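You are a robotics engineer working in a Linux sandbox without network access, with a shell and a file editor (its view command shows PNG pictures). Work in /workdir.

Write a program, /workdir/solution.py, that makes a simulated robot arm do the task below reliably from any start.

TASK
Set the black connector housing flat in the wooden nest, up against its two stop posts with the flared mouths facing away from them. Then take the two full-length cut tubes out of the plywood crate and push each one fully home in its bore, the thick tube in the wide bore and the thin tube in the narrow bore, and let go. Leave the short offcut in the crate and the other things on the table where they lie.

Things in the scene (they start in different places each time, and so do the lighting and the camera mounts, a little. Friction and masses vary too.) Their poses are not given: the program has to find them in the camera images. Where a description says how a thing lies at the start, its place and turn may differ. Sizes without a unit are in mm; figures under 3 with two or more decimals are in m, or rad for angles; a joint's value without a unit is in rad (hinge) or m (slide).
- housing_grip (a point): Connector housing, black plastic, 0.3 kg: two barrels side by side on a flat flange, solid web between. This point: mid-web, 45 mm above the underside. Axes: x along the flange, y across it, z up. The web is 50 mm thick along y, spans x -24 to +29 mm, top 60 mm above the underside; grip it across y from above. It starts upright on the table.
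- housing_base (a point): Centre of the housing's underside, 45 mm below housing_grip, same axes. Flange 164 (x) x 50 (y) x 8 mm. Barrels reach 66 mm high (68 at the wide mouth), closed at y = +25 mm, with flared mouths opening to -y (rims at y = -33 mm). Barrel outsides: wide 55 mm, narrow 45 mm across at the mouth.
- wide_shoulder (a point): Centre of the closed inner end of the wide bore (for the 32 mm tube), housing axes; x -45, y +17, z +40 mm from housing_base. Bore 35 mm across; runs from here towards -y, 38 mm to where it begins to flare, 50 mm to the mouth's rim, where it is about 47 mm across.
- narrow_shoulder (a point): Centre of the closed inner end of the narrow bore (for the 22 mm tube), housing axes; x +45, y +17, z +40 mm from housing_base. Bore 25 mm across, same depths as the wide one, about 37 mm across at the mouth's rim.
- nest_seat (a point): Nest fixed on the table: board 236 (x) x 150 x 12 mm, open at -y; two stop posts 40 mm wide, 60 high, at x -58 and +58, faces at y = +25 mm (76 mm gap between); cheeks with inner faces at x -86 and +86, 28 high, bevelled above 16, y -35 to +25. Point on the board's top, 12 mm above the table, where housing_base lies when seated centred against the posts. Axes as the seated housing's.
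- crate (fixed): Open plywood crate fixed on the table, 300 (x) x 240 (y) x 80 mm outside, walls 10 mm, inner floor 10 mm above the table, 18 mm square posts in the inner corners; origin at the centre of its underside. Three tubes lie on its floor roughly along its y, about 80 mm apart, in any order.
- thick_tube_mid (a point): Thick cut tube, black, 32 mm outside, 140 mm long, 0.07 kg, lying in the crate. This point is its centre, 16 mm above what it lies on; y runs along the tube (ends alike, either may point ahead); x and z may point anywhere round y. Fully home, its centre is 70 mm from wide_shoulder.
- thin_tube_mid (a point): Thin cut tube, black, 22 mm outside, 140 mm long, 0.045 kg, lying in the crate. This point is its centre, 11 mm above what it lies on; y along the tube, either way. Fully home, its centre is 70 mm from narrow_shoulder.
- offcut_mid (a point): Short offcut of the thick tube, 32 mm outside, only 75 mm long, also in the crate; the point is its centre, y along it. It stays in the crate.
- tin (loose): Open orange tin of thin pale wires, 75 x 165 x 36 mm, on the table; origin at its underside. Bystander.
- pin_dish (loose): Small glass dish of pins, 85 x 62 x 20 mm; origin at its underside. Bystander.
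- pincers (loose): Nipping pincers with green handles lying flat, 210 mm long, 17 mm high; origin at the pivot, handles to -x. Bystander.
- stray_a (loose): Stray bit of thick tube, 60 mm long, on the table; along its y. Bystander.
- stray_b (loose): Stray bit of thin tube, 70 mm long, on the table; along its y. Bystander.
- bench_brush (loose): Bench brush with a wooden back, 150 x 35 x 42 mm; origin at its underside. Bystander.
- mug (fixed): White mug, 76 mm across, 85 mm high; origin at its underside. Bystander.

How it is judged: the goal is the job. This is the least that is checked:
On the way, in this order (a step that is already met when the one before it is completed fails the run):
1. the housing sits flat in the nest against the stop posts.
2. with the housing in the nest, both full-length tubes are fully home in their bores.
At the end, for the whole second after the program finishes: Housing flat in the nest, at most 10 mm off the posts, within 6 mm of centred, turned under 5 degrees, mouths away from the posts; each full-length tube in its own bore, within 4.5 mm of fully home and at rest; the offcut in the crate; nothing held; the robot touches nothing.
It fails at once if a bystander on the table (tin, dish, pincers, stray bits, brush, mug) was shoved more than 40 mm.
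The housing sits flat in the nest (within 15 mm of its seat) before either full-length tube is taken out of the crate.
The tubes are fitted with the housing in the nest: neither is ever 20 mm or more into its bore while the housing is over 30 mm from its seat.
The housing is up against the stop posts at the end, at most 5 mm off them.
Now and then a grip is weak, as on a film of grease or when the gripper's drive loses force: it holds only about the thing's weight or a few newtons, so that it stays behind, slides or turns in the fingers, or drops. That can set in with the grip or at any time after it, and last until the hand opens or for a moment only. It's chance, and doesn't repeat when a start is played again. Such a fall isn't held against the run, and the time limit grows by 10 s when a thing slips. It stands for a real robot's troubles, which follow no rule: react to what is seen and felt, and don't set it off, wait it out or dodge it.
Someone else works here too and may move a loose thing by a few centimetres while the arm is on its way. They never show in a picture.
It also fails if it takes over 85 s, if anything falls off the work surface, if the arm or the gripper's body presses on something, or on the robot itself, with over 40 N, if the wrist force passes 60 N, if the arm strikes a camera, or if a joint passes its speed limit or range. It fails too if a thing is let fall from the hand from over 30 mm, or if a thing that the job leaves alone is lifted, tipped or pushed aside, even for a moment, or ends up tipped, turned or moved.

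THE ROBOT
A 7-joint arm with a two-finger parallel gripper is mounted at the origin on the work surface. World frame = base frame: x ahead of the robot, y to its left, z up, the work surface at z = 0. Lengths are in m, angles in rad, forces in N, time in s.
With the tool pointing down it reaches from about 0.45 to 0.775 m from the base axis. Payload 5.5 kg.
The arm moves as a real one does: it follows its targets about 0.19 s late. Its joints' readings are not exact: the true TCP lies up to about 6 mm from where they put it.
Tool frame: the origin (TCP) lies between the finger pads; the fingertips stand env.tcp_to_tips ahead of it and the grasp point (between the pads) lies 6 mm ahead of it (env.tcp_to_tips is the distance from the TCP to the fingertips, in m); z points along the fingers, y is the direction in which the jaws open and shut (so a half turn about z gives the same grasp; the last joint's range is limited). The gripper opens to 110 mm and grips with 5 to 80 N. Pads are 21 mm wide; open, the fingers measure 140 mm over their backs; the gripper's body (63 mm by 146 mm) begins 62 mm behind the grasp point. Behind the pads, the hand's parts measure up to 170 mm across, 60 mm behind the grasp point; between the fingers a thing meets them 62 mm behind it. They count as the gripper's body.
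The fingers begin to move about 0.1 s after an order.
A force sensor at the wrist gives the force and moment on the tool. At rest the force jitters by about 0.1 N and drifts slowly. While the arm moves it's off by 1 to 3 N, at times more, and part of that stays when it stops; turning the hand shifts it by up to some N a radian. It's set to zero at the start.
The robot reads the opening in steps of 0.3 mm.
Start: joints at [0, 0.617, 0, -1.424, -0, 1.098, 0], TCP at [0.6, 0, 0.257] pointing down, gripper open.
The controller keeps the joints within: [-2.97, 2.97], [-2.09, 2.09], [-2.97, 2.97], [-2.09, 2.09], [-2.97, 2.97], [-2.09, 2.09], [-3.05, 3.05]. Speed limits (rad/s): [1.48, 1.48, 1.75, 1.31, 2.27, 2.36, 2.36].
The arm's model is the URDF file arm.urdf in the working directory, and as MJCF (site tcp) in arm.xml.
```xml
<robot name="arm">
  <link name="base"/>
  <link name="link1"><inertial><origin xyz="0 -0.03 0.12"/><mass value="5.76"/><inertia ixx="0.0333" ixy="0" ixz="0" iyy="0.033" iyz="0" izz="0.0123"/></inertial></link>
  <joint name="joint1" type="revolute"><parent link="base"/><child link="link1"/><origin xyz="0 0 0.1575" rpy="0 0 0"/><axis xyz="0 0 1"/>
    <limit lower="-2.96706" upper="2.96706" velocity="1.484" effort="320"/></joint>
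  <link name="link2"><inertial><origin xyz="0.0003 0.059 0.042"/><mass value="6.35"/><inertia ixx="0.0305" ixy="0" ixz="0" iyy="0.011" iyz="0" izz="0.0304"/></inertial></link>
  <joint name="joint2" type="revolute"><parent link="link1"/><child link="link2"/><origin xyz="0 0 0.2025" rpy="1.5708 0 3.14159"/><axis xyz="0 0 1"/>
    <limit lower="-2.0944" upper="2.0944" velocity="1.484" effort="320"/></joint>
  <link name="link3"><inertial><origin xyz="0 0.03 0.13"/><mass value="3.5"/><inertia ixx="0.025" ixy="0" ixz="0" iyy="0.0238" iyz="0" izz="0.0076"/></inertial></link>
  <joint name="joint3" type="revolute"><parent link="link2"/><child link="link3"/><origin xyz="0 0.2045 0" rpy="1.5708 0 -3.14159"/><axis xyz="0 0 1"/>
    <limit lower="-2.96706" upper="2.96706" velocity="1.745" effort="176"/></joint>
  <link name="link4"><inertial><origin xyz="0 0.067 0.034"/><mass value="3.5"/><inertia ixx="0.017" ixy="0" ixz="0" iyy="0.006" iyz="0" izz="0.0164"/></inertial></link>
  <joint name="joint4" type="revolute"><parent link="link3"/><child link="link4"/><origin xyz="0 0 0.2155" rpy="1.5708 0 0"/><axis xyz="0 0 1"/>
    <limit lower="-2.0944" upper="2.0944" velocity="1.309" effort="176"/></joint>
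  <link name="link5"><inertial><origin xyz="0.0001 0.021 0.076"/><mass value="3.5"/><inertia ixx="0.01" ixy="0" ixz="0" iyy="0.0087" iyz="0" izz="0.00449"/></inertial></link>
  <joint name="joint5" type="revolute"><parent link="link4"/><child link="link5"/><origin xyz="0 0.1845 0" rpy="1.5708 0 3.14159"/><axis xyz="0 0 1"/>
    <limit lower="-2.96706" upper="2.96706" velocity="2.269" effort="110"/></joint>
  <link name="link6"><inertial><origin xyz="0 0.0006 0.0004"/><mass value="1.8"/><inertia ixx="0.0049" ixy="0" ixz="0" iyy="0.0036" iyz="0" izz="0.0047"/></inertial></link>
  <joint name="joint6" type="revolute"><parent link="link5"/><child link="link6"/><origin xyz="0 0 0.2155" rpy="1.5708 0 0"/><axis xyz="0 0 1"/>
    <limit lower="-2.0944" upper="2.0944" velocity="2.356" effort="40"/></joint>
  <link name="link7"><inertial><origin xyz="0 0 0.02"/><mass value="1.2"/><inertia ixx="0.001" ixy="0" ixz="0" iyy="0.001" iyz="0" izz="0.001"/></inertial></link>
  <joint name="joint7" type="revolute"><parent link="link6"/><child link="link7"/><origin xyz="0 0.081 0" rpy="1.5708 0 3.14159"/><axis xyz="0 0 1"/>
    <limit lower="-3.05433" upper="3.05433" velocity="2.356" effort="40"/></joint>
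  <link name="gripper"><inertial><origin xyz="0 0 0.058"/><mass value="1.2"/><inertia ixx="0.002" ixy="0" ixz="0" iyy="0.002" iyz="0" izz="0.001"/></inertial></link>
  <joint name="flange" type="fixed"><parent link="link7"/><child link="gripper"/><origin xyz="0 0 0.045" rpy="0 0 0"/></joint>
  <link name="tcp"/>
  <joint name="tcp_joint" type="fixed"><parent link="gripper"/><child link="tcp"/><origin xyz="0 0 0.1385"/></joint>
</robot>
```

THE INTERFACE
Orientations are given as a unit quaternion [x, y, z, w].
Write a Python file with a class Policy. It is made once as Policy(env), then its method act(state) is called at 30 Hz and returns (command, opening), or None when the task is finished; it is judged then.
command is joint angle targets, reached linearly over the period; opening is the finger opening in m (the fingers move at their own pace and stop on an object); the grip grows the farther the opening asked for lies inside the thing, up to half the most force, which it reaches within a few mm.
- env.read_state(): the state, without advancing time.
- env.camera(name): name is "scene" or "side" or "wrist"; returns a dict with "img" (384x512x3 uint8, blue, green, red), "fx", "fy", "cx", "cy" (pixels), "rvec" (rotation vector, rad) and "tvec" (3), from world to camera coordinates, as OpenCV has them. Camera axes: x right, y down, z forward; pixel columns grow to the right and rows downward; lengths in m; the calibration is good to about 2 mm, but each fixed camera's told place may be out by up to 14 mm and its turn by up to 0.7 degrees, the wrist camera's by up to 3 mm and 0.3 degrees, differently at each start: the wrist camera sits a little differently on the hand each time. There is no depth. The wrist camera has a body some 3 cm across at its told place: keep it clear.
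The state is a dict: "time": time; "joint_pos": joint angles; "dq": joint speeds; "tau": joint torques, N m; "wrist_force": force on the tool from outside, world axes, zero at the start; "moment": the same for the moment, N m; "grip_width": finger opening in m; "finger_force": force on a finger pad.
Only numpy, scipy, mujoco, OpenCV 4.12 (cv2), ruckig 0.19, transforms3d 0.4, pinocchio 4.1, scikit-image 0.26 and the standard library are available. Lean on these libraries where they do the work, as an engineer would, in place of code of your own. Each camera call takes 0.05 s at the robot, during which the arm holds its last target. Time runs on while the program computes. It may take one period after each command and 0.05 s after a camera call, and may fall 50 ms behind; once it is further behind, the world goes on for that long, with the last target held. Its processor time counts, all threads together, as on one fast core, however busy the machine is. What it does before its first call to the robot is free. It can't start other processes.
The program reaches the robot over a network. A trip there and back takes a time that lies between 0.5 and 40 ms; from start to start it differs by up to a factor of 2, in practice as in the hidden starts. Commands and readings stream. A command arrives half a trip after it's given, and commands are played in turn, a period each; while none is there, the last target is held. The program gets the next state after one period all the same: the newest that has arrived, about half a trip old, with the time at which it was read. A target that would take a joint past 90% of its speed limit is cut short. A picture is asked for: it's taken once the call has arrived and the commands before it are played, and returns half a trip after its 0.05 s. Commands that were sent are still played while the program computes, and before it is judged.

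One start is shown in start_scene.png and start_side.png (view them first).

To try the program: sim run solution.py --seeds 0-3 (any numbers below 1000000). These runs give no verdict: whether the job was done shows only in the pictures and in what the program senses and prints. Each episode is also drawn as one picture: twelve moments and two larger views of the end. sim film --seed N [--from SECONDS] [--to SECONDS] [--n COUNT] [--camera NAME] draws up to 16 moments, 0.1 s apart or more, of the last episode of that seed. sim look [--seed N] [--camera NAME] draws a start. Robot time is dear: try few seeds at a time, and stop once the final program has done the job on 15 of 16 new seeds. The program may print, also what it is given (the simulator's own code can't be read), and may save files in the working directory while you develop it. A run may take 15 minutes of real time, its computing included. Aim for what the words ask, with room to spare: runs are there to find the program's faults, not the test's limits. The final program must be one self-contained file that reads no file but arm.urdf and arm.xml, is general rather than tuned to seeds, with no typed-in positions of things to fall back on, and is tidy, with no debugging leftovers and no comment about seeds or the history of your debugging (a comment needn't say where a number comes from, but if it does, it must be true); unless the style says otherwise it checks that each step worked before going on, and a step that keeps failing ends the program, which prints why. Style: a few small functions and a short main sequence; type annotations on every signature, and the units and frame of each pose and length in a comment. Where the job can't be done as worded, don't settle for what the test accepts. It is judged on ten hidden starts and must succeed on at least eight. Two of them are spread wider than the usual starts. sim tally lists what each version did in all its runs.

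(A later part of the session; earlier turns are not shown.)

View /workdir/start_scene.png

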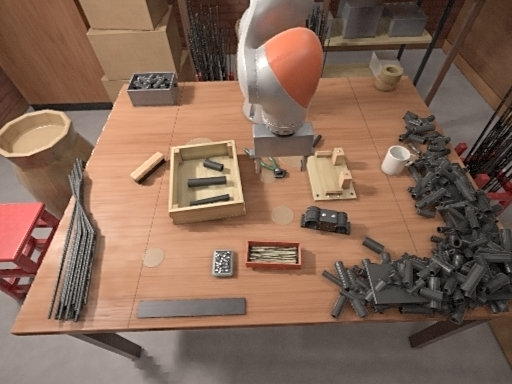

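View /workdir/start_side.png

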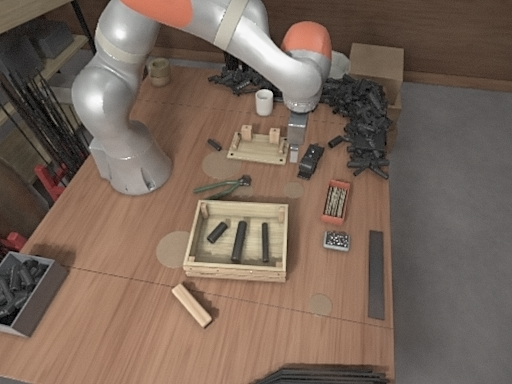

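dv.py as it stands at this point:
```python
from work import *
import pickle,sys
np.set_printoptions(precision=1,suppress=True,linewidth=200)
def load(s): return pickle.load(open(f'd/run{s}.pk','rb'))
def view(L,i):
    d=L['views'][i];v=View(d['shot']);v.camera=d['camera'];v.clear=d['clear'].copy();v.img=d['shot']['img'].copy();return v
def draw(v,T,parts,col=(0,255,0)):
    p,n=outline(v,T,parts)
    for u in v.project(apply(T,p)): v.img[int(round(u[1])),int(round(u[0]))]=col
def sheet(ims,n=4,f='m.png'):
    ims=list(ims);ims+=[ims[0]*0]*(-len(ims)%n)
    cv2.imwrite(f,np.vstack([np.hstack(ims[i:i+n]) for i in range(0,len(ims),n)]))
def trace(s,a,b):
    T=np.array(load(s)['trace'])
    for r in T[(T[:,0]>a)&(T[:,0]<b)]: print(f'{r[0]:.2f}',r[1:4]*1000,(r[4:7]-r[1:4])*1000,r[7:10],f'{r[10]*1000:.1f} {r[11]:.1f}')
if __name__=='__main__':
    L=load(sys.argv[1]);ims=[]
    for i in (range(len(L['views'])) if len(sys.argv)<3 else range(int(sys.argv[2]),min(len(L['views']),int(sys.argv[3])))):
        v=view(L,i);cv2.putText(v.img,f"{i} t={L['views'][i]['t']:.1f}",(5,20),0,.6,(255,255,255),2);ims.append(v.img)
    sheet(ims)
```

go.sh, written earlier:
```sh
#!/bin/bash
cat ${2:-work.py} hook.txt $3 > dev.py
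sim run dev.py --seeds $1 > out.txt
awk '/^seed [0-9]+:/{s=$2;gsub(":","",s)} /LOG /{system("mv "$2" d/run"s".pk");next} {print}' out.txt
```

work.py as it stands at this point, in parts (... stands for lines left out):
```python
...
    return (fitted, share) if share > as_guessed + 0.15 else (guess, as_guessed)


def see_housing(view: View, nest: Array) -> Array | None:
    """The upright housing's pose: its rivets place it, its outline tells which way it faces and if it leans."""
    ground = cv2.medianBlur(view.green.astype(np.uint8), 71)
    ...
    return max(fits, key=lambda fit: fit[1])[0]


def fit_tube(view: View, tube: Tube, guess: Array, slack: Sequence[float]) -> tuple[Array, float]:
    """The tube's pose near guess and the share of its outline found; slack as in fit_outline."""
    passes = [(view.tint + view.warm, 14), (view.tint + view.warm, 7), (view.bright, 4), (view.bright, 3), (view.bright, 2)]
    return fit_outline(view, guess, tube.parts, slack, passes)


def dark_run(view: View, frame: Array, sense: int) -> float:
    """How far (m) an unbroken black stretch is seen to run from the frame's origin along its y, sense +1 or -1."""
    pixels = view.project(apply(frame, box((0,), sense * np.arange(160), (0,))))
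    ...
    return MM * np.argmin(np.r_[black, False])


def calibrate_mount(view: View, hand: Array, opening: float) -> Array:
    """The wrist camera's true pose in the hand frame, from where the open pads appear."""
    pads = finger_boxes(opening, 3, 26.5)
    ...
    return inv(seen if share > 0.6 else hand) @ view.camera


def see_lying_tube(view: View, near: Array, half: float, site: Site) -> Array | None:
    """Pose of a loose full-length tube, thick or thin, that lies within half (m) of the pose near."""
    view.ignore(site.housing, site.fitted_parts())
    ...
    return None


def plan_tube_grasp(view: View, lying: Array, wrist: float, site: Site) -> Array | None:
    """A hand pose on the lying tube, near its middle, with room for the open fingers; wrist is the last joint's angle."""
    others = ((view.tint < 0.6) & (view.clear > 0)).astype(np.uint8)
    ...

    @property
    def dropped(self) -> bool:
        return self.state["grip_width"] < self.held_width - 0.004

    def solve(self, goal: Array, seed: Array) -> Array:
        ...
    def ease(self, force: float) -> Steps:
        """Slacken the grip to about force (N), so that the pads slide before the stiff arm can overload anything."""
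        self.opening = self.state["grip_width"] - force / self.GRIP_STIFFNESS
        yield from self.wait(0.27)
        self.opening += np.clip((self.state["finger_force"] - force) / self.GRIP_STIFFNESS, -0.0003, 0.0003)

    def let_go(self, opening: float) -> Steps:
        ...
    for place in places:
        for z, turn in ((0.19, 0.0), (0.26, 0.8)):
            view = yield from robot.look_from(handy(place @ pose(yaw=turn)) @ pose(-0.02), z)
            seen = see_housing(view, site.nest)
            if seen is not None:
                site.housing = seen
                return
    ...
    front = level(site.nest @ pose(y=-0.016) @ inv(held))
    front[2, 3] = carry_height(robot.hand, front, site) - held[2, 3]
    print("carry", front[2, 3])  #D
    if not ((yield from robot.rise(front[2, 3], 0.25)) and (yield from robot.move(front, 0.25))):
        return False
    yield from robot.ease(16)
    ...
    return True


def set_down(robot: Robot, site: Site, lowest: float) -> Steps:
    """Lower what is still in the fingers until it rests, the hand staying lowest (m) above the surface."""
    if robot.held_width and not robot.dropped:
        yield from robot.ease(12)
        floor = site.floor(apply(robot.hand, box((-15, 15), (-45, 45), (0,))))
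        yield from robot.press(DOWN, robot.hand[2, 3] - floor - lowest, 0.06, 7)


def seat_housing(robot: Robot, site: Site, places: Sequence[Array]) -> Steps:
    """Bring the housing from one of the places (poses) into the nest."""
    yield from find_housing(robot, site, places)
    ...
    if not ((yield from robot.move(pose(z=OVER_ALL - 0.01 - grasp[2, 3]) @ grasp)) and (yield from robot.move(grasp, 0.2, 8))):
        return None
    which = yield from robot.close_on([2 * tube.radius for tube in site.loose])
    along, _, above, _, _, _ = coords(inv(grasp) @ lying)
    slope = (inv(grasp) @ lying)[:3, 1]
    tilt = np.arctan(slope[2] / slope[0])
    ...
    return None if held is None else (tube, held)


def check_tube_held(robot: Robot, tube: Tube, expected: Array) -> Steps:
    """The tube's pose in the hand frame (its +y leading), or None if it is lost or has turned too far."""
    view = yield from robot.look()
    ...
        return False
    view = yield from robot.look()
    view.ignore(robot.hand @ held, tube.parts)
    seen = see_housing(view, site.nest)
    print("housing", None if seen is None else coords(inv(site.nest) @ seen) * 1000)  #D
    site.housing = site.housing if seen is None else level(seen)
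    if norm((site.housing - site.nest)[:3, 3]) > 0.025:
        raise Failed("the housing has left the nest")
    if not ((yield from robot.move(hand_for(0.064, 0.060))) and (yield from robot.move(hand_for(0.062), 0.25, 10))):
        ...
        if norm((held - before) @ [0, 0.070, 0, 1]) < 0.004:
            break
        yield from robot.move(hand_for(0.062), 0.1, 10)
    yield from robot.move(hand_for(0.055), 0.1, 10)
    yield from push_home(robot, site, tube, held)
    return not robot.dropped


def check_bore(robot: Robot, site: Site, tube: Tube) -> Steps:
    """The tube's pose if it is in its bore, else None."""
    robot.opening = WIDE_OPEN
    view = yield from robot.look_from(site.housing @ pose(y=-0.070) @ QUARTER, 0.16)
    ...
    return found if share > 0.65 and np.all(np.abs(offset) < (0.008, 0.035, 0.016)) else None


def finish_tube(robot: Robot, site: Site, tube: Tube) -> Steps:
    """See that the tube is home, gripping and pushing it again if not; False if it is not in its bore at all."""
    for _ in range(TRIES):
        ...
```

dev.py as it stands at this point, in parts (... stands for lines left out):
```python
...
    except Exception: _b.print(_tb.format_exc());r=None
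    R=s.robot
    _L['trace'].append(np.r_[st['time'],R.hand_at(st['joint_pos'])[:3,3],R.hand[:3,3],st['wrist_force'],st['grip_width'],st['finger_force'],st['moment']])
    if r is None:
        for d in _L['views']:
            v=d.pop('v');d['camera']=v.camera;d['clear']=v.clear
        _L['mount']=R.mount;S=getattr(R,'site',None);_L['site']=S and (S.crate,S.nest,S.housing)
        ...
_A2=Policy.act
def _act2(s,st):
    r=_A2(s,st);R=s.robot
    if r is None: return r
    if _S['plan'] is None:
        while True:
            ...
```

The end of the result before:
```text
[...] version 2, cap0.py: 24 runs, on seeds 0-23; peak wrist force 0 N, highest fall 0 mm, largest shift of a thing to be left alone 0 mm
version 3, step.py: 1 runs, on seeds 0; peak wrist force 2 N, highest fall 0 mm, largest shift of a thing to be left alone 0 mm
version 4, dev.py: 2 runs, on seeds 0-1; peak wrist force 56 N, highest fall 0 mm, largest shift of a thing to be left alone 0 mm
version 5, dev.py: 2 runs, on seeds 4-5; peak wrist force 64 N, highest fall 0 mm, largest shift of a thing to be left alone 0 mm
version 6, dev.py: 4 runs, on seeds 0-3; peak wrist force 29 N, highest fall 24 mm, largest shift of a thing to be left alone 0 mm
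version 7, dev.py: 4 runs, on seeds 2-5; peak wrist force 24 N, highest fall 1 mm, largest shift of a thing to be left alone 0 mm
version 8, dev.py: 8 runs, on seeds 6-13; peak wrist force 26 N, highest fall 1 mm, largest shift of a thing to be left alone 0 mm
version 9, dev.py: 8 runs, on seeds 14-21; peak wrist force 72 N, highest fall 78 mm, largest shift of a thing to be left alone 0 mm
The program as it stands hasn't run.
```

```bash
cd /workdir; python - <<'E'
s=open('work.py').read()
def rep(a,b):
    global s
    assert s.count(a)==1,(s.count(a),a);s=s.replace(a,b)
def btw(a,b,new):
    global s
    i=s.index(a);j=s.index(b,i);s=s[:i]+new+s[j:]
btw("def see_housing","def fit_tube(",'''def rivet_pairs(view: View) -> list[Array]:
    """Every ordered pair (2, 2; px) of round spots that are bright on black."""
    ground = cv2.medianBlur(view.green.astype(np.uint8), 71)
    spots = round_spots(view, (view.green > 1.3 * ground + 5) & (view.warm < 0.4), 8, 55)
    return [np.array(pair) for pair in itertools.permutations(spots, 2)]


def housing_from_rivets(view: View, pair: Array, z: float) -> Array:
    """Pose of a level housing, its underside at height z, whose rivets show at a pair of pixels."""
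    a, b = view.on_plane(pair, z + RIVETS[0, 2])
    return pose(*(a + b) / 2, np.arctan2(*(b - a)[1::-1])) @ pose(*-RIVETS.mean(axis=0))


def facing_margin(view: View, housing: Array, turned: Array) -> float:
    """How much blacker the picture is where only the first of two housing poses would cover it than the reverse."""
    first, second = np.zeros((2, *view.clear.shape), np.uint8)
    view.paint(first, housing, HOUSING, 1, 0)
    view.paint(second, turned, HOUSING, 1, 0)
    votes = (first.astype(float) - second) * view.clear
    return float(np.sum(votes * (0.5 - np.clip(view.warm, 0.25, 0.75))) * 4 / max(np.abs(votes).sum(), 1))


def see_housing(view: View, nest: Array) -> Array | None:
    """The upright housing's pose: its rivets place it, its outline tells which way it faces and if it leans."""
    fits = [(None, 0.45)]
    for pair in rivet_pairs(view):
        spacing = norm(np.diff(view.on_plane(pair, 0), axis=0))
        z = view.camera[2, 3] * (1 - norm(RIVETS[1] - RIVETS[0]) / spacing) - RIVETS[0, 2]
        if not -0.015 < z < 0.06:
            continue
        z = next((floor for floor in (nest[2, 3], nest[2, 3] - BOARD_TOP) if abs(z - floor) < 0.004), z)
        flat, turned = (housing_from_rivets(view, rivets, z) for rivets in (pair, pair[::-1]))
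        fitted, share = fit_housing(view, flat, (0.005, 0.005, 0.006, 0.03, 0.1, 0.1))
        margin = facing_margin(view, flat, turned)
        print("  hfit", round(share, 2), round(margin, 2))  #D
        fits.append((flat if norm(coords(fitted)[4:]) < 0.07 else fitted, share + 0.5 * margin))
    return max(fits, key=lambda fit: fit[1])[0]


def track_housing(view: View, site: Site) -> None:
    """Update the pose of the housing that stands in the nest, if its rivets are seen."""
    for pair in rivet_pairs(view):
        seen = housing_from_rivets(view, pair, site.nest[2, 3])
        misfit = norm(view.project(apply(seen, RIVETS)) - pair) / norm(pair[1] - pair[0])
        if misfit < 0.03 and np.all(np.abs(coords(inv(site.housing) @ seen)[:4]) < (0.03, 0.05, 0.01, 0.5)):
            site.housing = seen
            print("  tracked", coords(inv(site.nest) @ seen) * 1000)  #D
            return


''')
btw("def dark_run","def calibrate_mount",'''def black_run(view: View, frame: Array, sense: int) -> tuple[float, bool]:
    """How far (m) black runs from the frame's origin along its y (sense +1 or -1), and if its end is hidden."""
    pixels = view.project(apply(frame, box((0,), sense * np.arange(160), (0,))))
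    hidden = sample(view.clear, pixels) < 0.5
    end = np.argmax((sample(view.tint, pixels) > 0.55) | hidden)
    return MM * end, bool(hidden[end])


''')
btw("def see_lying_tube","def plan_tube_grasp",'''def fit_lying_tube(view: View, rough: Array, site: Site) -> Array:
    """Pose of the tube that shows at a rough level pose, lying flat or else propped up at one end."""
    def attempt(tube: Tube, tilt: float) -> tuple[Array, float]:
        low_end = apply(rough, box((0,), (-70 * np.sign(tilt),), (0,)))
        z = site.floor(low_end) + tube.radius + 0.070 * abs(np.sin(tilt))
        centre = view.on_plane(view.project(rough[None, :3, 3]), z)[0]
        slack = (0.005, 0.005, 0.002, 0.05, 1e-5, 0.03) if tilt else (0.005, 0.005, 0.0003, 0.05, 1e-5, 0.003)
        found, share = fit_tube(view, tube, pose(*centre, coords(rough)[3], 0, tilt), slack)
        return found, share - 0.05 * (tilt != 0)

    fits = [attempt(tube, 0) for tube in site.loose]
    if max(share for _, share in fits) < 0.92:
        fits += [attempt(tube, tilt) for tube in site.loose for tilt in (-0.45, -0.28, -0.12, 0.12, 0.28, 0.45)]
    print("  lying", *[round(f[1], 2) for f in fits], coords(max(fits, key=lambda fit: fit[1])[0]) * 1000)  #D
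    return max(fits, key=lambda fit: fit[1])[0]


def see_lying_tube(view: View, near: Array, half: float, site: Site) -> Array | None:
    """Pose of a loose full-length tube, thick or thin, that lies within half (m) of the pose near."""
    view.ignore(site.housing, site.fitted_parts())
    z = site.floor(near[None, :3, 3]) + 0.014
    for place, score in find_rectangles([(view, view.black)], (z,), near[:2, 3], half, (0.140, 0.024), 4):
        (ahead, ahead_hidden), (behind, behind_hidden) = (black_run(view, place @ QUARTER, sense) for sense in (1, -1))
        print("  cand", round(score, 2), round(ahead + behind, 3), ahead_hidden, behind_hidden)  #D
        if score > 0.4 and (0.095 if ahead_hidden or behind_hidden else 0.120) < ahead + behind < 0.185:
            middle = ((ahead - behind) / 2 if ahead_hidden == behind_hidden
                      else 0.070 - behind if ahead_hidden else ahead - 0.070)
            return fit_lying_tube(view, place @ QUARTER @ pose(y=middle), site)
    return None


''')
rep('''        return self.state["grip_width"] < self.held_width - 0.004''','''        """Whether the pads have lost touch with the thing that they held."""
        return self.held_width > 0 and (self.state["grip_width"] < self.held_width - 0.004 or self.state["finger_force"] < 0.1)''')
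rep("        yield from self.wait(0.27)\n","        self.opening = min(self.opening, self.held_width + 0.0004)\n        yield from self.wait(0.27)\n")
btw("def set_down","def seat_housing",'''def set_down(robot: Robot, site: Site, lowest: float) -> Steps:
    """Lower what is still in the fingers, if anything, until it rests; the hand stays lowest (m) above the surface."""
    if robot.held_width and (yield from robot.close_on([robot.held_width])) is not None:
        yield from robot.ease(12)
        floor = site.floor(apply(robot.hand, box((-15, 15), (-45, 45), (0,))))
        yield from robot.press(DOWN, robot.hand[2, 3] - floor - lowest, 0.06, 7)


''')
rep("robot.move(front, 0.25)","robot.move(front, 0.16)")
btw("    along, _, above","def check_tube_held",'''    if which is None:
        return None
    along, _, above = (inv(grasp) @ lying)[:3, 3]
    slope = (inv(grasp) @ lying)[:3, 1]
    tube, held = site.loose[which], pose(along, 0, above, -np.pi / 2, 0, np.arctan(slope[2] / slope[0]))
    if not ((yield from draw_from_mouth(robot, site, lying)) and (yield from robot.rise(OVER_ALL + 0.07 * abs(held[2, 1]), 0.3))):
        return None
    held = yield from check_tube_held(robot, tube, held)
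    return None if held is None else (tube, held)


def draw_from_mouth(robot: Robot, site: Site, lying: Array) -> Steps:
    """If an end of the gripped tube lies in or under a mouth, draw it back so that lifting can't drag the housing."""
    x, y, _ = max(apply(inv(site.housing) @ lying, box((0,), (-70, 70), (0,))), key=lambda end: end[1])
    if abs(x) > 0.080 or not -0.042 < y < 0.025:
        return True
    yield from robot.ease(16)
    drawn = yield from robot.move(site.housing @ pose(0, -0.042 - y, 0.003) @ inv(site.housing) @ robot.hand, 0.06, 15)
    return drawn and (yield from robot.close_on([robot.held_width])) is not None


''')
btw("    seen = see_housing(view, site.nest)\n    print(\"housing\", None","    if norm((site.housing - site.nest)","    track_housing(view, site)\n")
btw("    seen = see_housing(view, site.nest)\n    site.housing = site.housing if","def finish_tube",'''    track_housing(view, site)
    view.ignore(site.housing, HOUSING)
    sagging = [site.housing @ tube.at_bore(gap) @ pose(z=-0.003 - 0.2 * gap, roll=0.06 + 3 * gap) for gap in (0, 0.007, 0.014)]
    found, share = max((fit_tube(view, tube, guess, (0.002, 0.003, 0.002, 0.03, 1e-5, 0.03)) for guess in sagging),
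                       key=lambda fit: fit[1])
    offset = (inv(site.housing @ tube.at_bore(0)) @ found)[:3, 3]
    print("bore", tube.name, round(share, 2), coords(inv(site.nest @ tube.at_bore(0)) @ found) * 1000)  #D
    return found if share > 0.7 and np.all(np.abs(offset) < (0.008, 0.020, 0.012)) else None


''')
rep('"""The tube\'s pose if it is in its bore, else None."""','"""The tube\'s pose if it is well into its bore, else None."""')
rep("    yield from robot.move(hand_for(0.055), 0.1, 10)\n","    yield from robot.move(hand_for(0.055), 0.1, 10)\n")
open('work.py','w').write(s)
s=open('hook.txt').read().replace("    if r is None:\n","    if st['time']>83.5: r=None\n    if r is None:\n")
open('hook.txt','w').write(s)
E
cat > t9.py <<'E'
from dv import *
import work
for s in (6,7,8,9,10,11,12,13,14,16,17,19,20):
    L=load(s);o=[]
    work.print=lambda *a:o.append(a[1:])
    for i in (5,6,9,12):
        if i<len(L['views']) and (i<12 or s==17): see_housing(view(L,i),L['site'][1]);o.append('|')
    print(s,*o)
E
python t9.py
cat > inj2.txt <<'E'

_OFF=[[(0,.005),(0,-.005)],[(.004,0),(-.004,.004)],[(0,-.004),(0,.004)],[(0,0,.15),(0,0,-.15)]]
_mine=None
for _k in range(4):
    try: _os.close(_os.open(f'd/lock{_k}',_os.O_CREAT|_os.O_EXCL));_mine=_OFF[_k];break
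    except FileExistsError: pass
_ph=push_home
def push_home(robot,site,tube,held):
    if _mine:
        o=_mine.pop(0);print('OFFSET',o)
        tip=robot.hand@held@pose(y=.07)
        D=tip@pose(roll=o[2])@inv(tip) if len(o)>2 else site.housing@pose(o[0],0,o[1])@inv(site.housing)
        if len(o)>2: held=inv(D@robot.hand)@robot.hand@held
        yield from robot.move(D@robot.hand)
    yield from _ph(robot,site,tube,held)
E
rm -f d/lock*; ./go.sh 22-25 work.py inj2.txt | grep -vE "cand|hfit|drawn|survey|carry|printed|crate |nest \[|touch|posts" | cut -c1-150
```

```text
6 (0.85, 0.92) (0.55, -0.92) (0.15, 0.36) (0.06, -0.36) | (0.02, -0.4) (0.06, 0.4) (0.35, -0.9) (0.84, 0.9) | (0.5, -0.73) (0.99, 0.73) |
7 (0.89, 0.93) (0.56, -0.93) | (0.49, -0.9) (0.94, 0.9) (0.07, -0.37) (0.07, 0.37) | (0.48, -0.81) (0.94, 0.81) |
8 (0.68, -0.75) (0.99, 0.75) | (0.39, -0.79) (0.84, 0.79) | (0.5, -0.75) (0.96, 0.75) |
9 (0.08, -0.26) (0.08, 0.26) (0.78, 0.88) (0.59, -0.88) | (0.42, -0.92) (0.93, 0.92) | (0.07, -0.3) (0.14, 0.3) (0.47, -0.68) (0.87, 0.68) |
10 (0.62, -0.71) (0.98, 0.71) | (0.5, -0.84) (0.91, 0.84) | (0.51, -0.78) (0.87, 0.78) |
11 (0.05, -0.33) (0.14, -0.1) (0.07, 0.33) (0.1, 0.1) (0.44, -0.84) (0.87, 0.84) | (0.13, 0.21) (0.07, -0.06) (0.03, -0.21) (0.08, -0.32) (0.08, 0.06) (0.05, 0.32) (0.49, -0.82) (0.9, 0.82) | (0.57, -0.75) (0.96, 0.75) |
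12 (0.89, 0.93) (0.59, -0.93) | (0.19, -0.31) (0.11, 0.31) (0.82, 0.93) (0.62, -0.93) | (0.99, 0.82) (0.45, -0.82) |
13 (0.62, -0.59) (0.81, 0.59) | (0.41, -0.76) (0.78, 0.76) | (0.48, -0.74) (0.97, 0.74) |
14 (0.51, -0.61) (0.92, 0.61) | (0.28, -0.73) (0.94, 0.73) | (0.72, 0.61) (0.38, -0.61) |
16 (0.59, -0.8) (0.96, 0.8) | (0.42, -0.8) (0.96, 0.8) | |
17 (0.92, 0.61) (0.54, -0.61) (0.14, 0.05) (0.1, -0.05) | (0.06, -0.26) (0.07, 0.26) (0.34, -0.63) (0.8, 0.63) | (0.87, 0.59) (0.44, -0.59) | (0.62, 0.54) (0.55, -0.54) |
19 (0.59, -0.61) (0.95, 0.61) | (0.47, -0.67) (1.0, 0.67) | (0.82, 0.52) (0.39, -0.52) |
20 (0.17, -0.06) (0.08, 0.06) (0.73, 0.96) (0.52, -0.96) | (0.47, -0.96) (0.85, 0.96) | (0.77, 0.63) (0.49, -0.63) |
seed 22: ran (82.8 s, 2.78 s of it while the program computed)
  peaks (forces smoothed over 0.04 s; joint_speed as a share of its limit): {'wrist_N': 25.69, 'joint_speed': 0.7}
    [  7.7|6] housing [ 461.2  -50.7    3.8 1541.5    0.     0. ]
    [ 10.0|7] held 0.77 [-0.  0.  0. -0.  0.  0.]
    [ 12.9|8] held 0.95 [ -0.1  -0.1  -2.3  -0.3 -14.1  -2. ]
    [ 18.8|9] seat [ 0.4 -0.2  0.  -1.3  0.   0. ]
    [ 20.5|10]   lying 0.98 0.3 [ 510.8 -326.7   29.8 3097.9   -0.    -0. ]
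    [ 21.6|11]   lying 1.0 0.26 [ 510.5 -326.4   29.8 3101.5    0.    -0.1]
    [ 21.6|11] room 27 [0. 0. 0.] 27
    [ 24.1|12] held thick tube 0.97 [    0.      0.     -0.1 -1570.8     0.      0.1] [    0.     -0.      1.1 -1568.6    -0.     19.1]
    [ 25.8|13]   tracked [ 0.4 -0.4  0.   1.3  0.   0. ]
    [ 27.5|14] held thick tube 0.95 [    0.     -0.      1.1 -1568.6    -0.     19.1] [    0.1    -0.      0.  -1567.3    -0.      4. ]
    [ 27.8|14] OFFSET (0.004, 0)
    [ 29.0|14] insert True [  3.7 -39.6  -0.1  -0.1   0.8  -0.4]
    [ 30.8|15]   tracked [ 0.3 -0.2  0.  -0.2  0.   0. ]
    [ 30.8|15] bore thick tube 0.61 [-0.4 -7.8 -4.4 32.  -2.6 84.1]
    [ 31.8|16]   lying 0.49 0.86 0.45 0.44 0.44 0.37 0.37 0.36 0.68 0.95 0.85 0.62 0.56 0.56 [  526.1    80.1    39.1 -2985.3    -5.2  -287.3]
    [ 32.9|17]   lying 0.51 0.74 0.4 0.21 0.37 0.26 0.39 0.31 0.69 0.9 0.87 0.67 0.64 0.54 [  526.2    75.5    36.5 -2981.6    -4.2  -269.9]
    [ 32.9|17] room 29 [0. 0. 0.] 29
    [ 36.6|18] held thick tube 0.76 [    0.      0.      2.  -1570.8     0.    269.9] [   -2.2     0.      1.5 -1568.     -0.8   248.3]
    [ 37.6|19]   tracked [ 0.5 -0.8  0.  -1.8  0.   0. ]
    [ 39.2|20] held thick tube 0.82 [   -2.2     0.      1.5 -1568.     -0.8   248.3] [   -3.     -0.2     3.3 -1571.9    -0.8   102.1]
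    [ 40.1|21] held thick tube 0.62 [   -3.     -0.2     3.3 -1571.9    -0.8   102.1] [   -6.7     0.1     2.8 -1571.2    -0.8   164. ]
    [ 40.8|22] held thick tube 0.82 [   -6.7     0.1     2.8 -1571.2    -0.8   164. ] [   -4.4     0.1     2.6 -1570.2    -1.    184.3]
    [ 41.3|22] OFFSET (-0.004, 0.004)
    [ 42.2|22] insert True [ -4.  -47.2   3.9  -0.6   0.4  -0.9]
    [ 44.0|23]   tracked [ -0.8  -5.2   0.  -42.2   0.    0. ]
    [ 44.0|23] bore thick tube 0.53 [ -1.9 -17.2  -6.3 -24.5  -1.8 103.9]
    [ 45.0|24]   lying 0.5 0.91 0.44 0.43 0.45 0.43 0.41 0.41 0.65 0.93 0.95 0.67 0.59 0.56 [  523.8    74.2    28.  -3049.4     0.6  -129.3]
    [ 46.1|25]   lying 0.5 0.77 0.4 0.45 0.45 0.45 0.45 0.49 0.63 0.83 0.92 0.74 0.64 0.66 [  523.9    66.8    28.8 -3047.1     0.9  -132.5]
    [ 46.1|25] room 31 [0. 0. 0.] 31
    [ 49.8|26] held thick tube 0.75 [    0.      0.      2.  -1570.8     0.    132.5] [    0.8     0.1     6.2 -1567.9    -0.4   249.5]
    [ 50.8|27]   tracked [ -0.7  -4.7   0.  -41.3   0.    0. ]
    [ 52.4|28] held thick tube 0.88 [    0.8     0.1     6.2 -1567.9    -0.4   249.5] [    1.7    -0.4     7.4 -1573.1    -0.4   105.4]
    [ 53.3|29] held thick tube 0.75 [    1.7    -0.4     7.4 -1573.1    -0.4   105.4] [    0.5    -0.      5.4 -1567.2    -2.6   247.4]
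    [ 54.1|30] held thick tube 0.79 [    0.5    -0.      5.4 -1567.2    -2.6   247.4] [    1.1    -0.5     6.6 -1572.7    -2.6   104.5]
    [ 55.0|31] held thick tube 0.62 [    1.1    -0.5     6.6 -1572.7    -2.6   104.5] [    0.1    -0.      7.5 -1574.3    -2.5   153.8]
    [ 55.7|32] held thick tube 0.6 [    0.1    -0.      7.5 -1574.3    -2.5   153.8] [   -0.9    -0.1     9.4 -1580.4    -3.     42.8]
    [ 57.8|32] insert True [  0.6 -36.   -0.3  -0.7  -0.   -0.8]
    [ 59.7|33]   tracked [ -1.9 -20.4   0.  -37.1   0.    0. ]
    [ 59.7|33] bore thick tube 0.56 [ -3.3 -32.9  -6.1 -21.7  -1.6 102. ]
    [ 60.7|34]   lying 0.48 0.9 0.44 0.47 0.44 0.42 0.41 0.47 0.68 0.95 0.85 0.65 0.61 0.55 [  523.9    66.2    39.2 -3054.5    -0.   -289.1]
    [ 61.8|35]   lying 0.5 0.8 0.45 0.45 0.45 0.46 0.45 0.46 0.56 0.88 0.93 0.76 0.61 0.63 [  524.5    53.4    28.4 -3050.1     0.5  -131.9]
    [ 62.5|36]   lying 0.14 0.77 0.24 0.37 0.09 0.1 0.46 0.47 0.65 0.95 0.82 0.7 0.57 0.6 [  523.4    65.1    37.1 -3052.4     0.6  -284.6]
    [ 63.2|37]   lying 0.14 0.78 0.44 0.45 0.45 0.26 0.45 0.49 0.57 0.91 0.94 0.78 0.67 0.6 [  524.4    53.2    28.4 -3051.7     0.3  -132.7]
    [ 63.9|38]   lying 0.16 0.7 0.27 0.44 0.05 0.15 0.47 0.47 0.64 0.93 0.84 0.71 0.57 0.57 [  523.4    65.2    37.1 -3052.      0.7  -284.2]
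    [ 64.6|39]   lying 0.09 0.8 0.16 0.45 0.46 0.09 0.45 0.51 0.57 0.9 0.94 0.78 0.67 0.52 [  524.5    53.3    28.3 -3052.2     0.3  -132.1]
    [ 64.6|39] a tube was missed or has slipped
    [ 66.1|40]   lying 0.5 0.91 0.44 0.46 0.45 0.41 0.41 0.43 0.67 0.95 0.95 0.67 0.61 0.58 [  523.9    66.     39.1 -3054.8    -0.1  -287.5]
    [ 67.2|41]   lying 0.5 0.77 0.45 0.45 0.46 0.45 0.45 0.48 0.57 0.87 0.93 0.77 0.7 0.62 [  524.5    53.7    28.4 -3049.8     0.5  -132.2]
    [ 67.9|42]   lying 0.16 0.76 0.31 0.43 0.16 0.07 0.46 0.48 0.64 0.95 0.83 0.7 0.52 0.59 [  523.4    65.2    37.1 -3051.9     0.7  -284. ]
    [ 68.6|43]   lying 0.08 0.77 0.15 0.45 0.46 0.2 0.45 0.49 0.57 0.89 0.93 0.77 0.69 0.6 [  524.4    53.2    28.4 -3051.3     0.4  -132.2]
    [ 69.3|44]   lying 0.16 0.72 0.26 0.43 0.2 0.17 0.48 0.47 0.64 0.95 0.84 0.71 0.53 0.58 [  523.4    65.2    37.2 -3051.9     0.7  -284.5]
    [ 70.0|45]   lying 0.09 0.79 0.18 0.45 0.46 0.12 0.45 0.5 0.57 0.86 0.95 0.77 0.67 0.52 [  524.5    53.4    28.2 -3053.      0.2  -131.4]
    [ 70.0|45] a tube was missed or has slipped
    [ 71.6|46]   lying 0.51 0.9 0.44 0.46 0.45 0.41 0.41 0.44 0.69 0.95 0.94 0.67 0.62 0.57 [  523.9    66.     39.2 -3054.7    -0.1  -287.5]
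    [ 72.7|47]   lying 0.5 0.81 0.45 0.45 0.46 0.46 0.46 0.45 0.56 0.87 0.94 0.77 0.69 0.58 [  524.5    53.7    28.4 -3050.4     0.5  -132.6]
    [ 73.4|48]   lying 0.19 0.72 0.25 0.17 0.11 0.1 0.14 0.44 0.64 0.95 0.86 0.7 0.54 0.6 [  523.4    65.1    37.  -3052.1     0.6  -284.5]
    [ 74.1|49]   lying 0.11 0.77 0.45 0.45 0.45 0.21 0.46 0.47 0.57 0.89 0.93 0.77 0.7 0.62 [  524.5    53.2    28.4 -3052.      0.3  -131.9]
    [ 74.8|50]   lying 0.14 0.72 0.23 0.44 0.12 0.48 0.47 0.44 0.64 0.95 0.85 0.71 0.55 0.59 [  523.4    65.2    37.1 -3052.5     0.5  -284.2]
    [ 75.5|51]   lying 0.13 0.75 0.14 0.45 0.46 0.19 0.46 0.48 0.57 0.89 0.94 0.78 0.69 0.51 [  524.4    53.3    28.3 -3051.9     0.3  -132.3]
    [ 75.5|51] a tube was missed or has slipped
    [ 77.0|52]   lying 0.51 0.9 0.46 0.46 0.45 0.41 0.41 0.43 0.68 0.95 0.95 0.66 0.62 0.57 [  523.9    66.     39.1 -3054.7    -0.1  -287.5]
    [ 78.1|53]   lying 0.5 0.79 0.46 0.45 0.44 0.46 0.45 0.48 0.56 0.88 0.92 0.71 0.58 0.64 [  524.5    53.2    28.3 -3050.8     0.4  -131.8]
    [ 78.8|54]   lying 0.15 0.73 0.23 0.44 0.11 0.48 0.47 0.45 0.63 0.95 0.82 0.71 0.56 0.6 [  523.4    65.2    37.1 -3052.5     0.5  -284.4]
    [ 79.5|55]   lying 0.08 0.78 0.12 0.45 0.46 0.31 0.45 0.48 0.57 0.87 0.93 0.76 0.66 0.54 [  524.4    53.3    28.4 -3052.2     0.3  -131.9]
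    [ 80.2|56]   lying 0.14 0.72 0.26 0.43 0.13 0.48 0.47 0.45 0.64 0.94 0.84 0.71 0.51 0.58 [  523.4    65.2    37.1 -3052.5     0.5  -283.8]
    [ 80.9|57]   lying 0.17 0.78 0.45 0.45 0.46 0.28 0.46 0.48 0.57 0.9 0.94 0.77 0.66 0.55 [  524.4    53.3    28.4 -3051.8     0.3  -132.5]
    [ 80.9|57] a tube was missed or has slipped
    [ 81.5|57] giving up: cannot get the tubes into their bores
seed 23: ran (84.82 s, 0.81 s of it while the program computed)
  peaks (forces smoothed over 0.04 s; joint_speed as a share of its limit): {'wrist_N': 21.85, 'joint_speed': 0.7}; upsets: ['housing was moved 27 mm 
    [  5.7|6] housing [  563.8   -11.6     4.9 -1128.8     0.      0. ]
    [  7.9|7] held 0.95 [ -1.9  -0.1 -14.5  -0.2  26.7   0.5]
    [  7.9|7] the housing was missed or has slipped
    [ 11.6|8] seat [ -115.9  -300.2   -12.  -1254.5     0.      0. ]
    [ 13.2|9] housing [  563.7   -11.6     4.9 -1129.4     0.      0. ]
    [ 15.5|10] held 0.76 [-0.  0. -0.  0.  0.  0.]
    [ 18.8|11] held 0.96 [ -0.   -0.1  -2.4   2.9 -23.8   2.6]
    [ 24.9|12] seat [ 0.6  0.1  0.  -0.3  0.   0. ]
    [ 26.8|13]   lying 0.85 0.49 0.47 0.54 0.64 0.58 0.46 0.38 0.47 0.44 0.66 0.62 0.32 0.35 [ 566.1 -288.6   30.9 2954.7   -0.     0.1]
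    [ 28.0|14]   lying 0.99 0.49 [ 565.7 -286.8   30.8 2958.1    0.    -0.1]
    [ 28.0|14] room 25 [0. 0. 0.] 25
    [ 30.5|15] held thick tube 0.96 [    0.      0.     -0.1 -1570.8     0.      0.1] [    0.7    -0.1     0.6 -1570.5    -0.     -2.5]
    [ 32.4|16]   tracked [ 0.7 -0.1  0.  -0.3  0.   0. ]
    [ 34.1|17] held thick tube 0.94 [    0.7    -0.1     0.6 -1570.5    -0.     -2.5] [    0.9     0.1    -0.2 -1569.7     0.    -24.2]
    [ 34.5|17] OFFSET (0, 0.005)
    [ 35.6|17] insert True [ -0.1 -38.8   4.8  -0.2   0.4  -0.6]
    [ 37.5|18]   tracked [ 0.5 -4.9  0.  -3.7  0.   0. ]
    [ 37.5|18] bore thick tube 0.53 [  0.2 -12.   -4.6   6.1  -0.8  81. ]
    [ 38.5|19]   lying 0.48 0.84 0.42 0.45 0.43 0.37 0.34 0.42 0.72 0.95 0.95 0.78 0.59 0.54 [  610.7   193.5    40.2 -3028.2     7.5  -285.4]
    [ 39.6|20]   lying 0.46 0.62 0.36 0.46 0.43 0.42 0.45 0.53 0.66 0.95 0.85 0.7 0.66 0.59 [  610.    194.3    39.5 -3028.7     7.4  -285.2]
    [ 39.6|20] room 26 [0. 0. 0.] 26
    [ 43.3|21] held thick tube 0.99 [    0.      0.      2.  -1570.8     0.    285.2] [    1.      0.1     0.2 -1571.5     0.2   238.6]
    [ 44.2|22]   tracked [ 0.6 -4.5  0.  -5.   0.   0. ]
    [ 45.8|23] held thick tube 0.94 [    1.      0.1     0.2 -1571.5     0.2   238.6] [    0.3     0.2    -0.6 -1571.2     0.1   240.8]
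    [ 46.2|23] OFFSET (0, -0.005)
    [ 47.5|23] insert True [  0.2 -36.9  -4.9  -0.5  -0.2  -0.8]
    [ 49.3|24]   tracked [1.7 0.  0.  1.4 0.  0. ]
    [ 49.3|24] bore thick tube 0.64 [ 3.9 -8.5 -4.  13.1 -1.  69.9]
    [ 50.3|25]   lying 0.49 0.85 0.42 0.47 0.44 0.38 0.37 0.39 0.71 0.95 0.95 0.73 0.62 0.54 [  610.9   196.6    40.3 -3048.6     1.6  -285.1]
    [ 51.4|26]   lying 0.38 0.61 0.48 0.5 0.29 0.42 0.48 0.42 0.62 0.82 0.85 0.67 0.69 0.59 [  611.    187.     31.5 -3042.4     1.4  -128.2]
    [ 51.4|26] room 32 [0. 0. 0.] 32
    [ 55.1|27] held thick tube 0.75 [    0.      0.      2.  -1570.8     0.    128.2] [    6.8    -0.6     4.2 -1577.1    -0.8    18.8]
    [ 55.8|28]   tracked [  0.9 -15.7   0.   -1.4   0.    0. ]
    [ 57.5|29] held thick tube 0.73 [    6.8    -0.6     4.2 -1577.1    -0.8    18.8] [    6.1    -0.4     4.4 -1583.9    -0.6    47. ]
    [ 59.7|29] insert True [  0.4 -20.1  -0.3  -0.6   0.2  -1.1]
    [ 61.6|30]   tracked [  0.1 -23.6   0.  -63.5   0.    0. ]
    [ 61.6|30] bore thick tube 0.26 [ -0.9 -28.4  -4.6 -65.5   0.2  77. ]
    [ 62.6|31]   lying 0.5 0.79 0.38 0.45 0.44 0.47 0.45 0.32 0.68 0.95 0.8 0.72 0.55 0.49 [  615.4   178.5    40.3 -2961.8     1.5  -286.9]
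    [ 63.7|32]   lying 0.46 0.68 0.71 0.75 0.25 0.62 0.41 0.47 0.71 0.95 0.83 0.62 0.57 0.54 [  614.8   179.2    39.2 -2962.4     1.3  -277.3]
    [ 63.7|32] room 44 [0. 0. 0.] 44
    [ 67.4|33] held thick tube 1.0 [    0.      0.      2.  -1570.8     0.    277.3] [    1.      0.1     1.5 -1570.5    -0.1   234.5]
    [ 68.4|34]   tracked [  0.2 -23.1   0.  -61.6   0.    0. ]
    [ 70.0|35] held thick tube 0.95 [    1.      0.1     1.5 -1570.5    -0.1   234.5] [    0.3     0.      1.1 -1570.5    -0.1   214.9]
    [ 72.5|35] insert False [-0.  1.  0.  0. -0.  0.]
    [ 74.3|36]   tracked [  0.1 -23.    0.  -66.4   0.    0. ]
    [ 74.3|36] bore thick tube 1.0 [ -2.9 -19.2  -3.5 -63.2  -0.2  63.1]
    [ 74.3|36] the thick tube is not home yet
    [ 77.3|36] insert False [ 0.3 16.8 -3.5  3.2 -0.2 63.1]
    [ 79.2|37]   tracked [  0.8 -19.5   0.  -82.5   0.    0. ]
    [ 79.2|37] bore thick tube 1.0 [ -2.4 -15.   -3.5 -68.3  -0.8  64.1]
    [ 79.2|37] the thick tube is not home yet
    [ 82.2|37] insert True [-0.1 11.9 -3.4 13.5  1.6 62.4]
seed 24: ran (74.31 s, 0.58 s of it while the program computed)
  peaks (forces smoothed over 0.04 s; joint_speed as a share of its limit): {'wrist_N': 22.89, 'joint_speed': 0.7}; upsets: ['housing was moved 35 mm 
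    [  5.0|6] housing [454.3 -48.    4.7 996.2   0.    0. ]
    [  7.2|7] held 0.94 [ -0.1  -0.3  -3.1   0.9 -22.6  -1.1]
    [ 11.2|8] held 0.94 [-0.  0.  0. -0.  0. -0.]
    [ 17.2|9] seat [ 0.4 -0.5  0.  -2.6  0.   0. ]
    [ 19.1|10]   lying 0.96 0.5 [ 372.7 -272.6   30.6 3051.5   -0.    -0.1]
    [ 20.2|11]   lying 1.0 0.54 [ 372.5 -273.4   30.6 3051.3   -0.     0. ]
    [ 20.2|11] room 20 [0. 0. 0.] 20
    [ 22.7|12] held thick tube 1.0 [   -0.      0.     -0.1 -1570.8     0.     -0. ] [    0.3    -0.2     0.4 -1571.4    -0.     -6.3]
    [ 24.8|13]   tracked [ 0.8 -0.8  0.   0.6  0.   0. ]
    [ 26.4|14] held thick tube 0.96 [    0.3    -0.2     0.4 -1571.4    -0.     -6.3] [    0.4    -0.1    -0.6 -1568.4     0.    -33.5]
    [ 26.8|14] OFFSET (0, -0.004)
    [ 28.0|14] insert True [ -0.  -39.   -4.1  -0.3   0.4  -0.7]
    [ 29.9|15]   tracked [ 0.7 -0.5  0.  -2.3  0.   0. ]
    [ 29.9|15] bore thick tube 0.61 [  1.4 -14.3  -6.8   8.2  -1.1 107. ]
    [ 30.9|16]   lying 0.49 0.84 0.46 0.43 0.42 0.37 0.37 0.39 0.73 0.95 0.93 0.56 0.59 0.54 [ 561.2  236.2   39.9 2981.3    4.1 -287. ]
    [ 32.0|17]   lying 0.51 0.71 0.16 0.34 0.45 0.45 0.46 0.48 0.56 0.95 0.82 0.69 0.67 0.6 [ 560.6  235.2   37.8 2983.3    4.7 -277.4]
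    [ 32.0|17] room 19 [0. 0. 0.] 19
    [ 35.8|18] held thick tube 0.97 [    0.      0.      2.  -1570.8     0.    277.4] [    1.4    -0.1     2.5 -1568.     -0.8   266.8]
    [ 38.4|20] held thick tube 0.91 [    1.4    -0.1     2.5 -1568.     -0.8   266.8] [    0.6    -0.1     1.7 -1565.3    -1.5   248. ]
    [ 38.8|20] OFFSET (0, 0.004)
    [ 40.0|20] insert True [ -0.1 -39.2   3.9  -0.4   0.7  -1.4]
    [ 41.7|21]   tracked [ 0.6 -2.8 -0.  -3.4  0.   0. ]
    [ 41.7|21] bore thick tube 0.63 [  1.3 -17.1  -7.   -1.3  -0.2 103.5]
    [ 42.7|22]   lying 0.49 0.91 0.43 0.46 0.42 0.39 0.37 0.36 0.59 0.94 0.95 0.57 0.55 0.51 [ 559.4  229.5   29.  2975.1    1.  -129.8]
    [ 43.8|23]   lying 0.5 0.8 0.41 0.45 0.45 0.38 0.45 0.49 0.76 0.95 0.83 0.68 0.7 0.62 [ 559.3  230.4   37.2 2973.1    1.7 -274.3]
    [ 43.8|23] room 23 [0. 0. 0.] 23
    [ 47.5|24] held thick tube 0.99 [    0.      0.      2.  -1570.8     0.    274.3] [   -0.1    -0.1     2.  -1567.9    -0.8   239.9]
    [ 48.5|25]   tracked [ 0.6 -2.6  0.  -4.9  0.   0. ]
    [ 50.2|26] held thick tube 0.92 [   -0.1    -0.1     2.  -1567.9    -0.8   239.9] [   -1.     -0.3     1.  -1565.     -1.5   202.7]
    [ 52.7|26] insert False [-0. -0.  0.  0. -0.  0.]
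    [ 54.4|27]   tracked [ 0.6 -2.7  0.  -5.2  0.   0. ]
    [ 54.4|27] bore thick tube 1.0 [ 0.7 -2.1 -3.5  0.6 -0.4 69.8]
    [ 54.4|27] the thick tube is not home yet
    [ 57.1|27] insert True [ 0.4  3.3 -3.6  5.5  0.1 68.7]
    [ 58.9|28]   tracked [ 1.1 -0.7  0.   1.3  0.   0. ]
    [ 58.9|28] bore thick tube 1.0 [ 1.3  0.  -3.5  4.3 -0.2 70.4]
    [ 60.8|29]   lying 0.95 [ 454.9 -267.    25.6 3115.1   -0.    -0. ]
    [ 61.8|30]   lying 0.99 [ 455.1 -267.1   25.6 3115.2    0.     0. ]
    [ 61.8|30] room 34 [0. 0. 0.] 34
    [ 64.3|31] held thin tube 1.0 [    0.      0.     -5.  -1570.8     0.     -0. ] [    0.3    -0.2    -3.8 -1571.7    -0.     -0.6]
    [ 66.4|32]   tracked [ 0.8 -0.4  0.   3.7  0.   0. ]
    [ 68.0|33] held thin tube 0.99 [    0.3    -0.2    -3.8 -1571.7    -0.     -0.6] [    0.4    -0.1    -4.5 -1568.4     0.    -35.2]
    [ 70.7|33] insert True [-0.   0.7 -0.1 -0.3  0.6 -1.3]
    [ 72.5|34]   tracked [ 1.1 -0.5  0.  -2.   0.   0. ]
    [ 72.5|34] bore thick tube 1.0 [ 1.3  0.2 -3.5  4.3 -0.4 70.5]
    [ 72.9|35]   tracked [ 1.1 -0.5  0.  -0.6  0.   0. ]
    [ 72.9|35] bore thin tube 1.0 [  1.1  -0.1  -3.4 -12.1   0.7  65.6]
    [ 72.9|35] done: the housing is seated and both tubes are home
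seed 25: ran (60.95 s, 0.25 s of it while the program computed)
  peaks (forces smoothed over 0.04 s; joint_speed as a share of its limit): {'wrist_N': 24.2, 'joint_speed': 0.7}
    [ 10.3|8] housing [ 560.1   15.4    3.7 2716.7    0.     0. ]
    [ 12.6|9] held 0.92 [ 0.  0.  0. -0.  0.  0.]
    [ 16.0|10] held 0.94 [  1.9  -0.   -4.9  -0.7 -44.4  -2.4]
    [ 21.8|11] seat [ 0.3 -0.4 -0.  -3.9  0.   0. ]
    [ 23.8|12]   lying 0.54 1.0 [  549.8  -329.9    24.7 -2806.6     0.      0. ]
    [ 24.9|13]   lying 0.75 0.96 [  550.1  -329.4    24.7 -2806.3     0.      0.2]
    [ 24.9|13] room 14 [0. 0. 0.] 14
    [ 27.4|14] held thin tube 1.0 [    0.      0.     -5.  -1570.8     0.     -0.2] [    0.3    -0.3    -3.4 -1570.4     0.     13. ]
    [ 29.5|15]   tracked [ 0.6 -0.5  0.  -0.6  0.   0. ]
    [ 31.2|16] held thin tube 0.99 [    0.3    -0.3    -3.4 -1570.4     0.     13. ] [    0.3    -0.3    -2.8 -1569.6    -0.     -5.8]
    [ 31.6|16] OFFSET (0, 0, 0.15)
    [ 33.9|16] insert True [  0.1 -17.3   0.5  -0.6   0.   -0.8]
    [ 35.7|17]   tracked [ 0.6 -0.6  0.  -2.1  0.   0. ]
    [ 35.7|17] bore thin tube 1.0 [  0.2 -13.6  -7.  -16.1   1.4 113.9]
    [ 35.7|17] the thin tube is not home yet
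    [ 37.9|17] OFFSET (0, 0, -0.15)
    [ 39.3|17] insert False [ -0.3   4.1  -7.  -14.    1.4 113.9]
    [ 41.2|18]   tracked [ 0.7 -0.6  0.   0.8  0.   0. ]
    [ 41.2|18] bore thin tube 1.0 [ 0.8 -0.7 -3.8 -7.9  0.5 67.1]
    [ 43.2|19]   lying 0.97 [  459.1  -351.6    29.7 -2955.5     0.      0.1]
    [ 44.3|20]   lying 1.0 [  458.9  -352.4    29.6 -2952.     -0.     -0. ]
    [ 44.3|20] room 17 [0. 0. 0.] 17
    [ 46.8|21] held thick tube 0.95 [    0.      0.     -0.  -1570.8     0.      0. ] [   -0.1    -0.2    -0.3 -1572.      0.      9.7]
    [ 49.0|22]   tracked [ 0.9 -0.6  0.  -0.7  0.   0. ]
    [ 50.6|23] held thick tube 0.96 [   -0.1    -0.2    -0.3 -1572.      0.      9.7] [    0.     -0.2     0.6 -1568.3    -0.     -3.2]
    [ 53.2|23] insert True [-0.1  0.5 -0.  -0.1  0.3 -0.4]
    [ 54.9|24]   tracked [ 0.7 -0.6  0.   1.1  0.   0. ]
    [ 54.9|24] bore thick tube 1.0 [ 1.1 -2.4 -5.1  0.5  0.  96.8]
    [ 54.9|24] the thick tube is not home yet
    [ 57.5|24] insert False [ 0.3  4.3 -5.1 -0.6  0.1 96.8]
    [ 59.3|25]   tracked [ 0.7 -0.6  0.   0.6  0.   0. ]
    [ 59.3|25] bore thick tube 1.0 [ 1.4 -0.2 -3.6  3.9 -0.2 67.4]
    [ 59.6|26]   tracked [ 0.7 -0.5  0.   1.3  0.   0. ]
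    [ 59.6|26] bore thin tube 1.0 [  0.8  -0.3  -3.8 -10.5   0.7  67.5]
    [ 59.6|26] done: the housing is seated and both tubes are home
4 run
```

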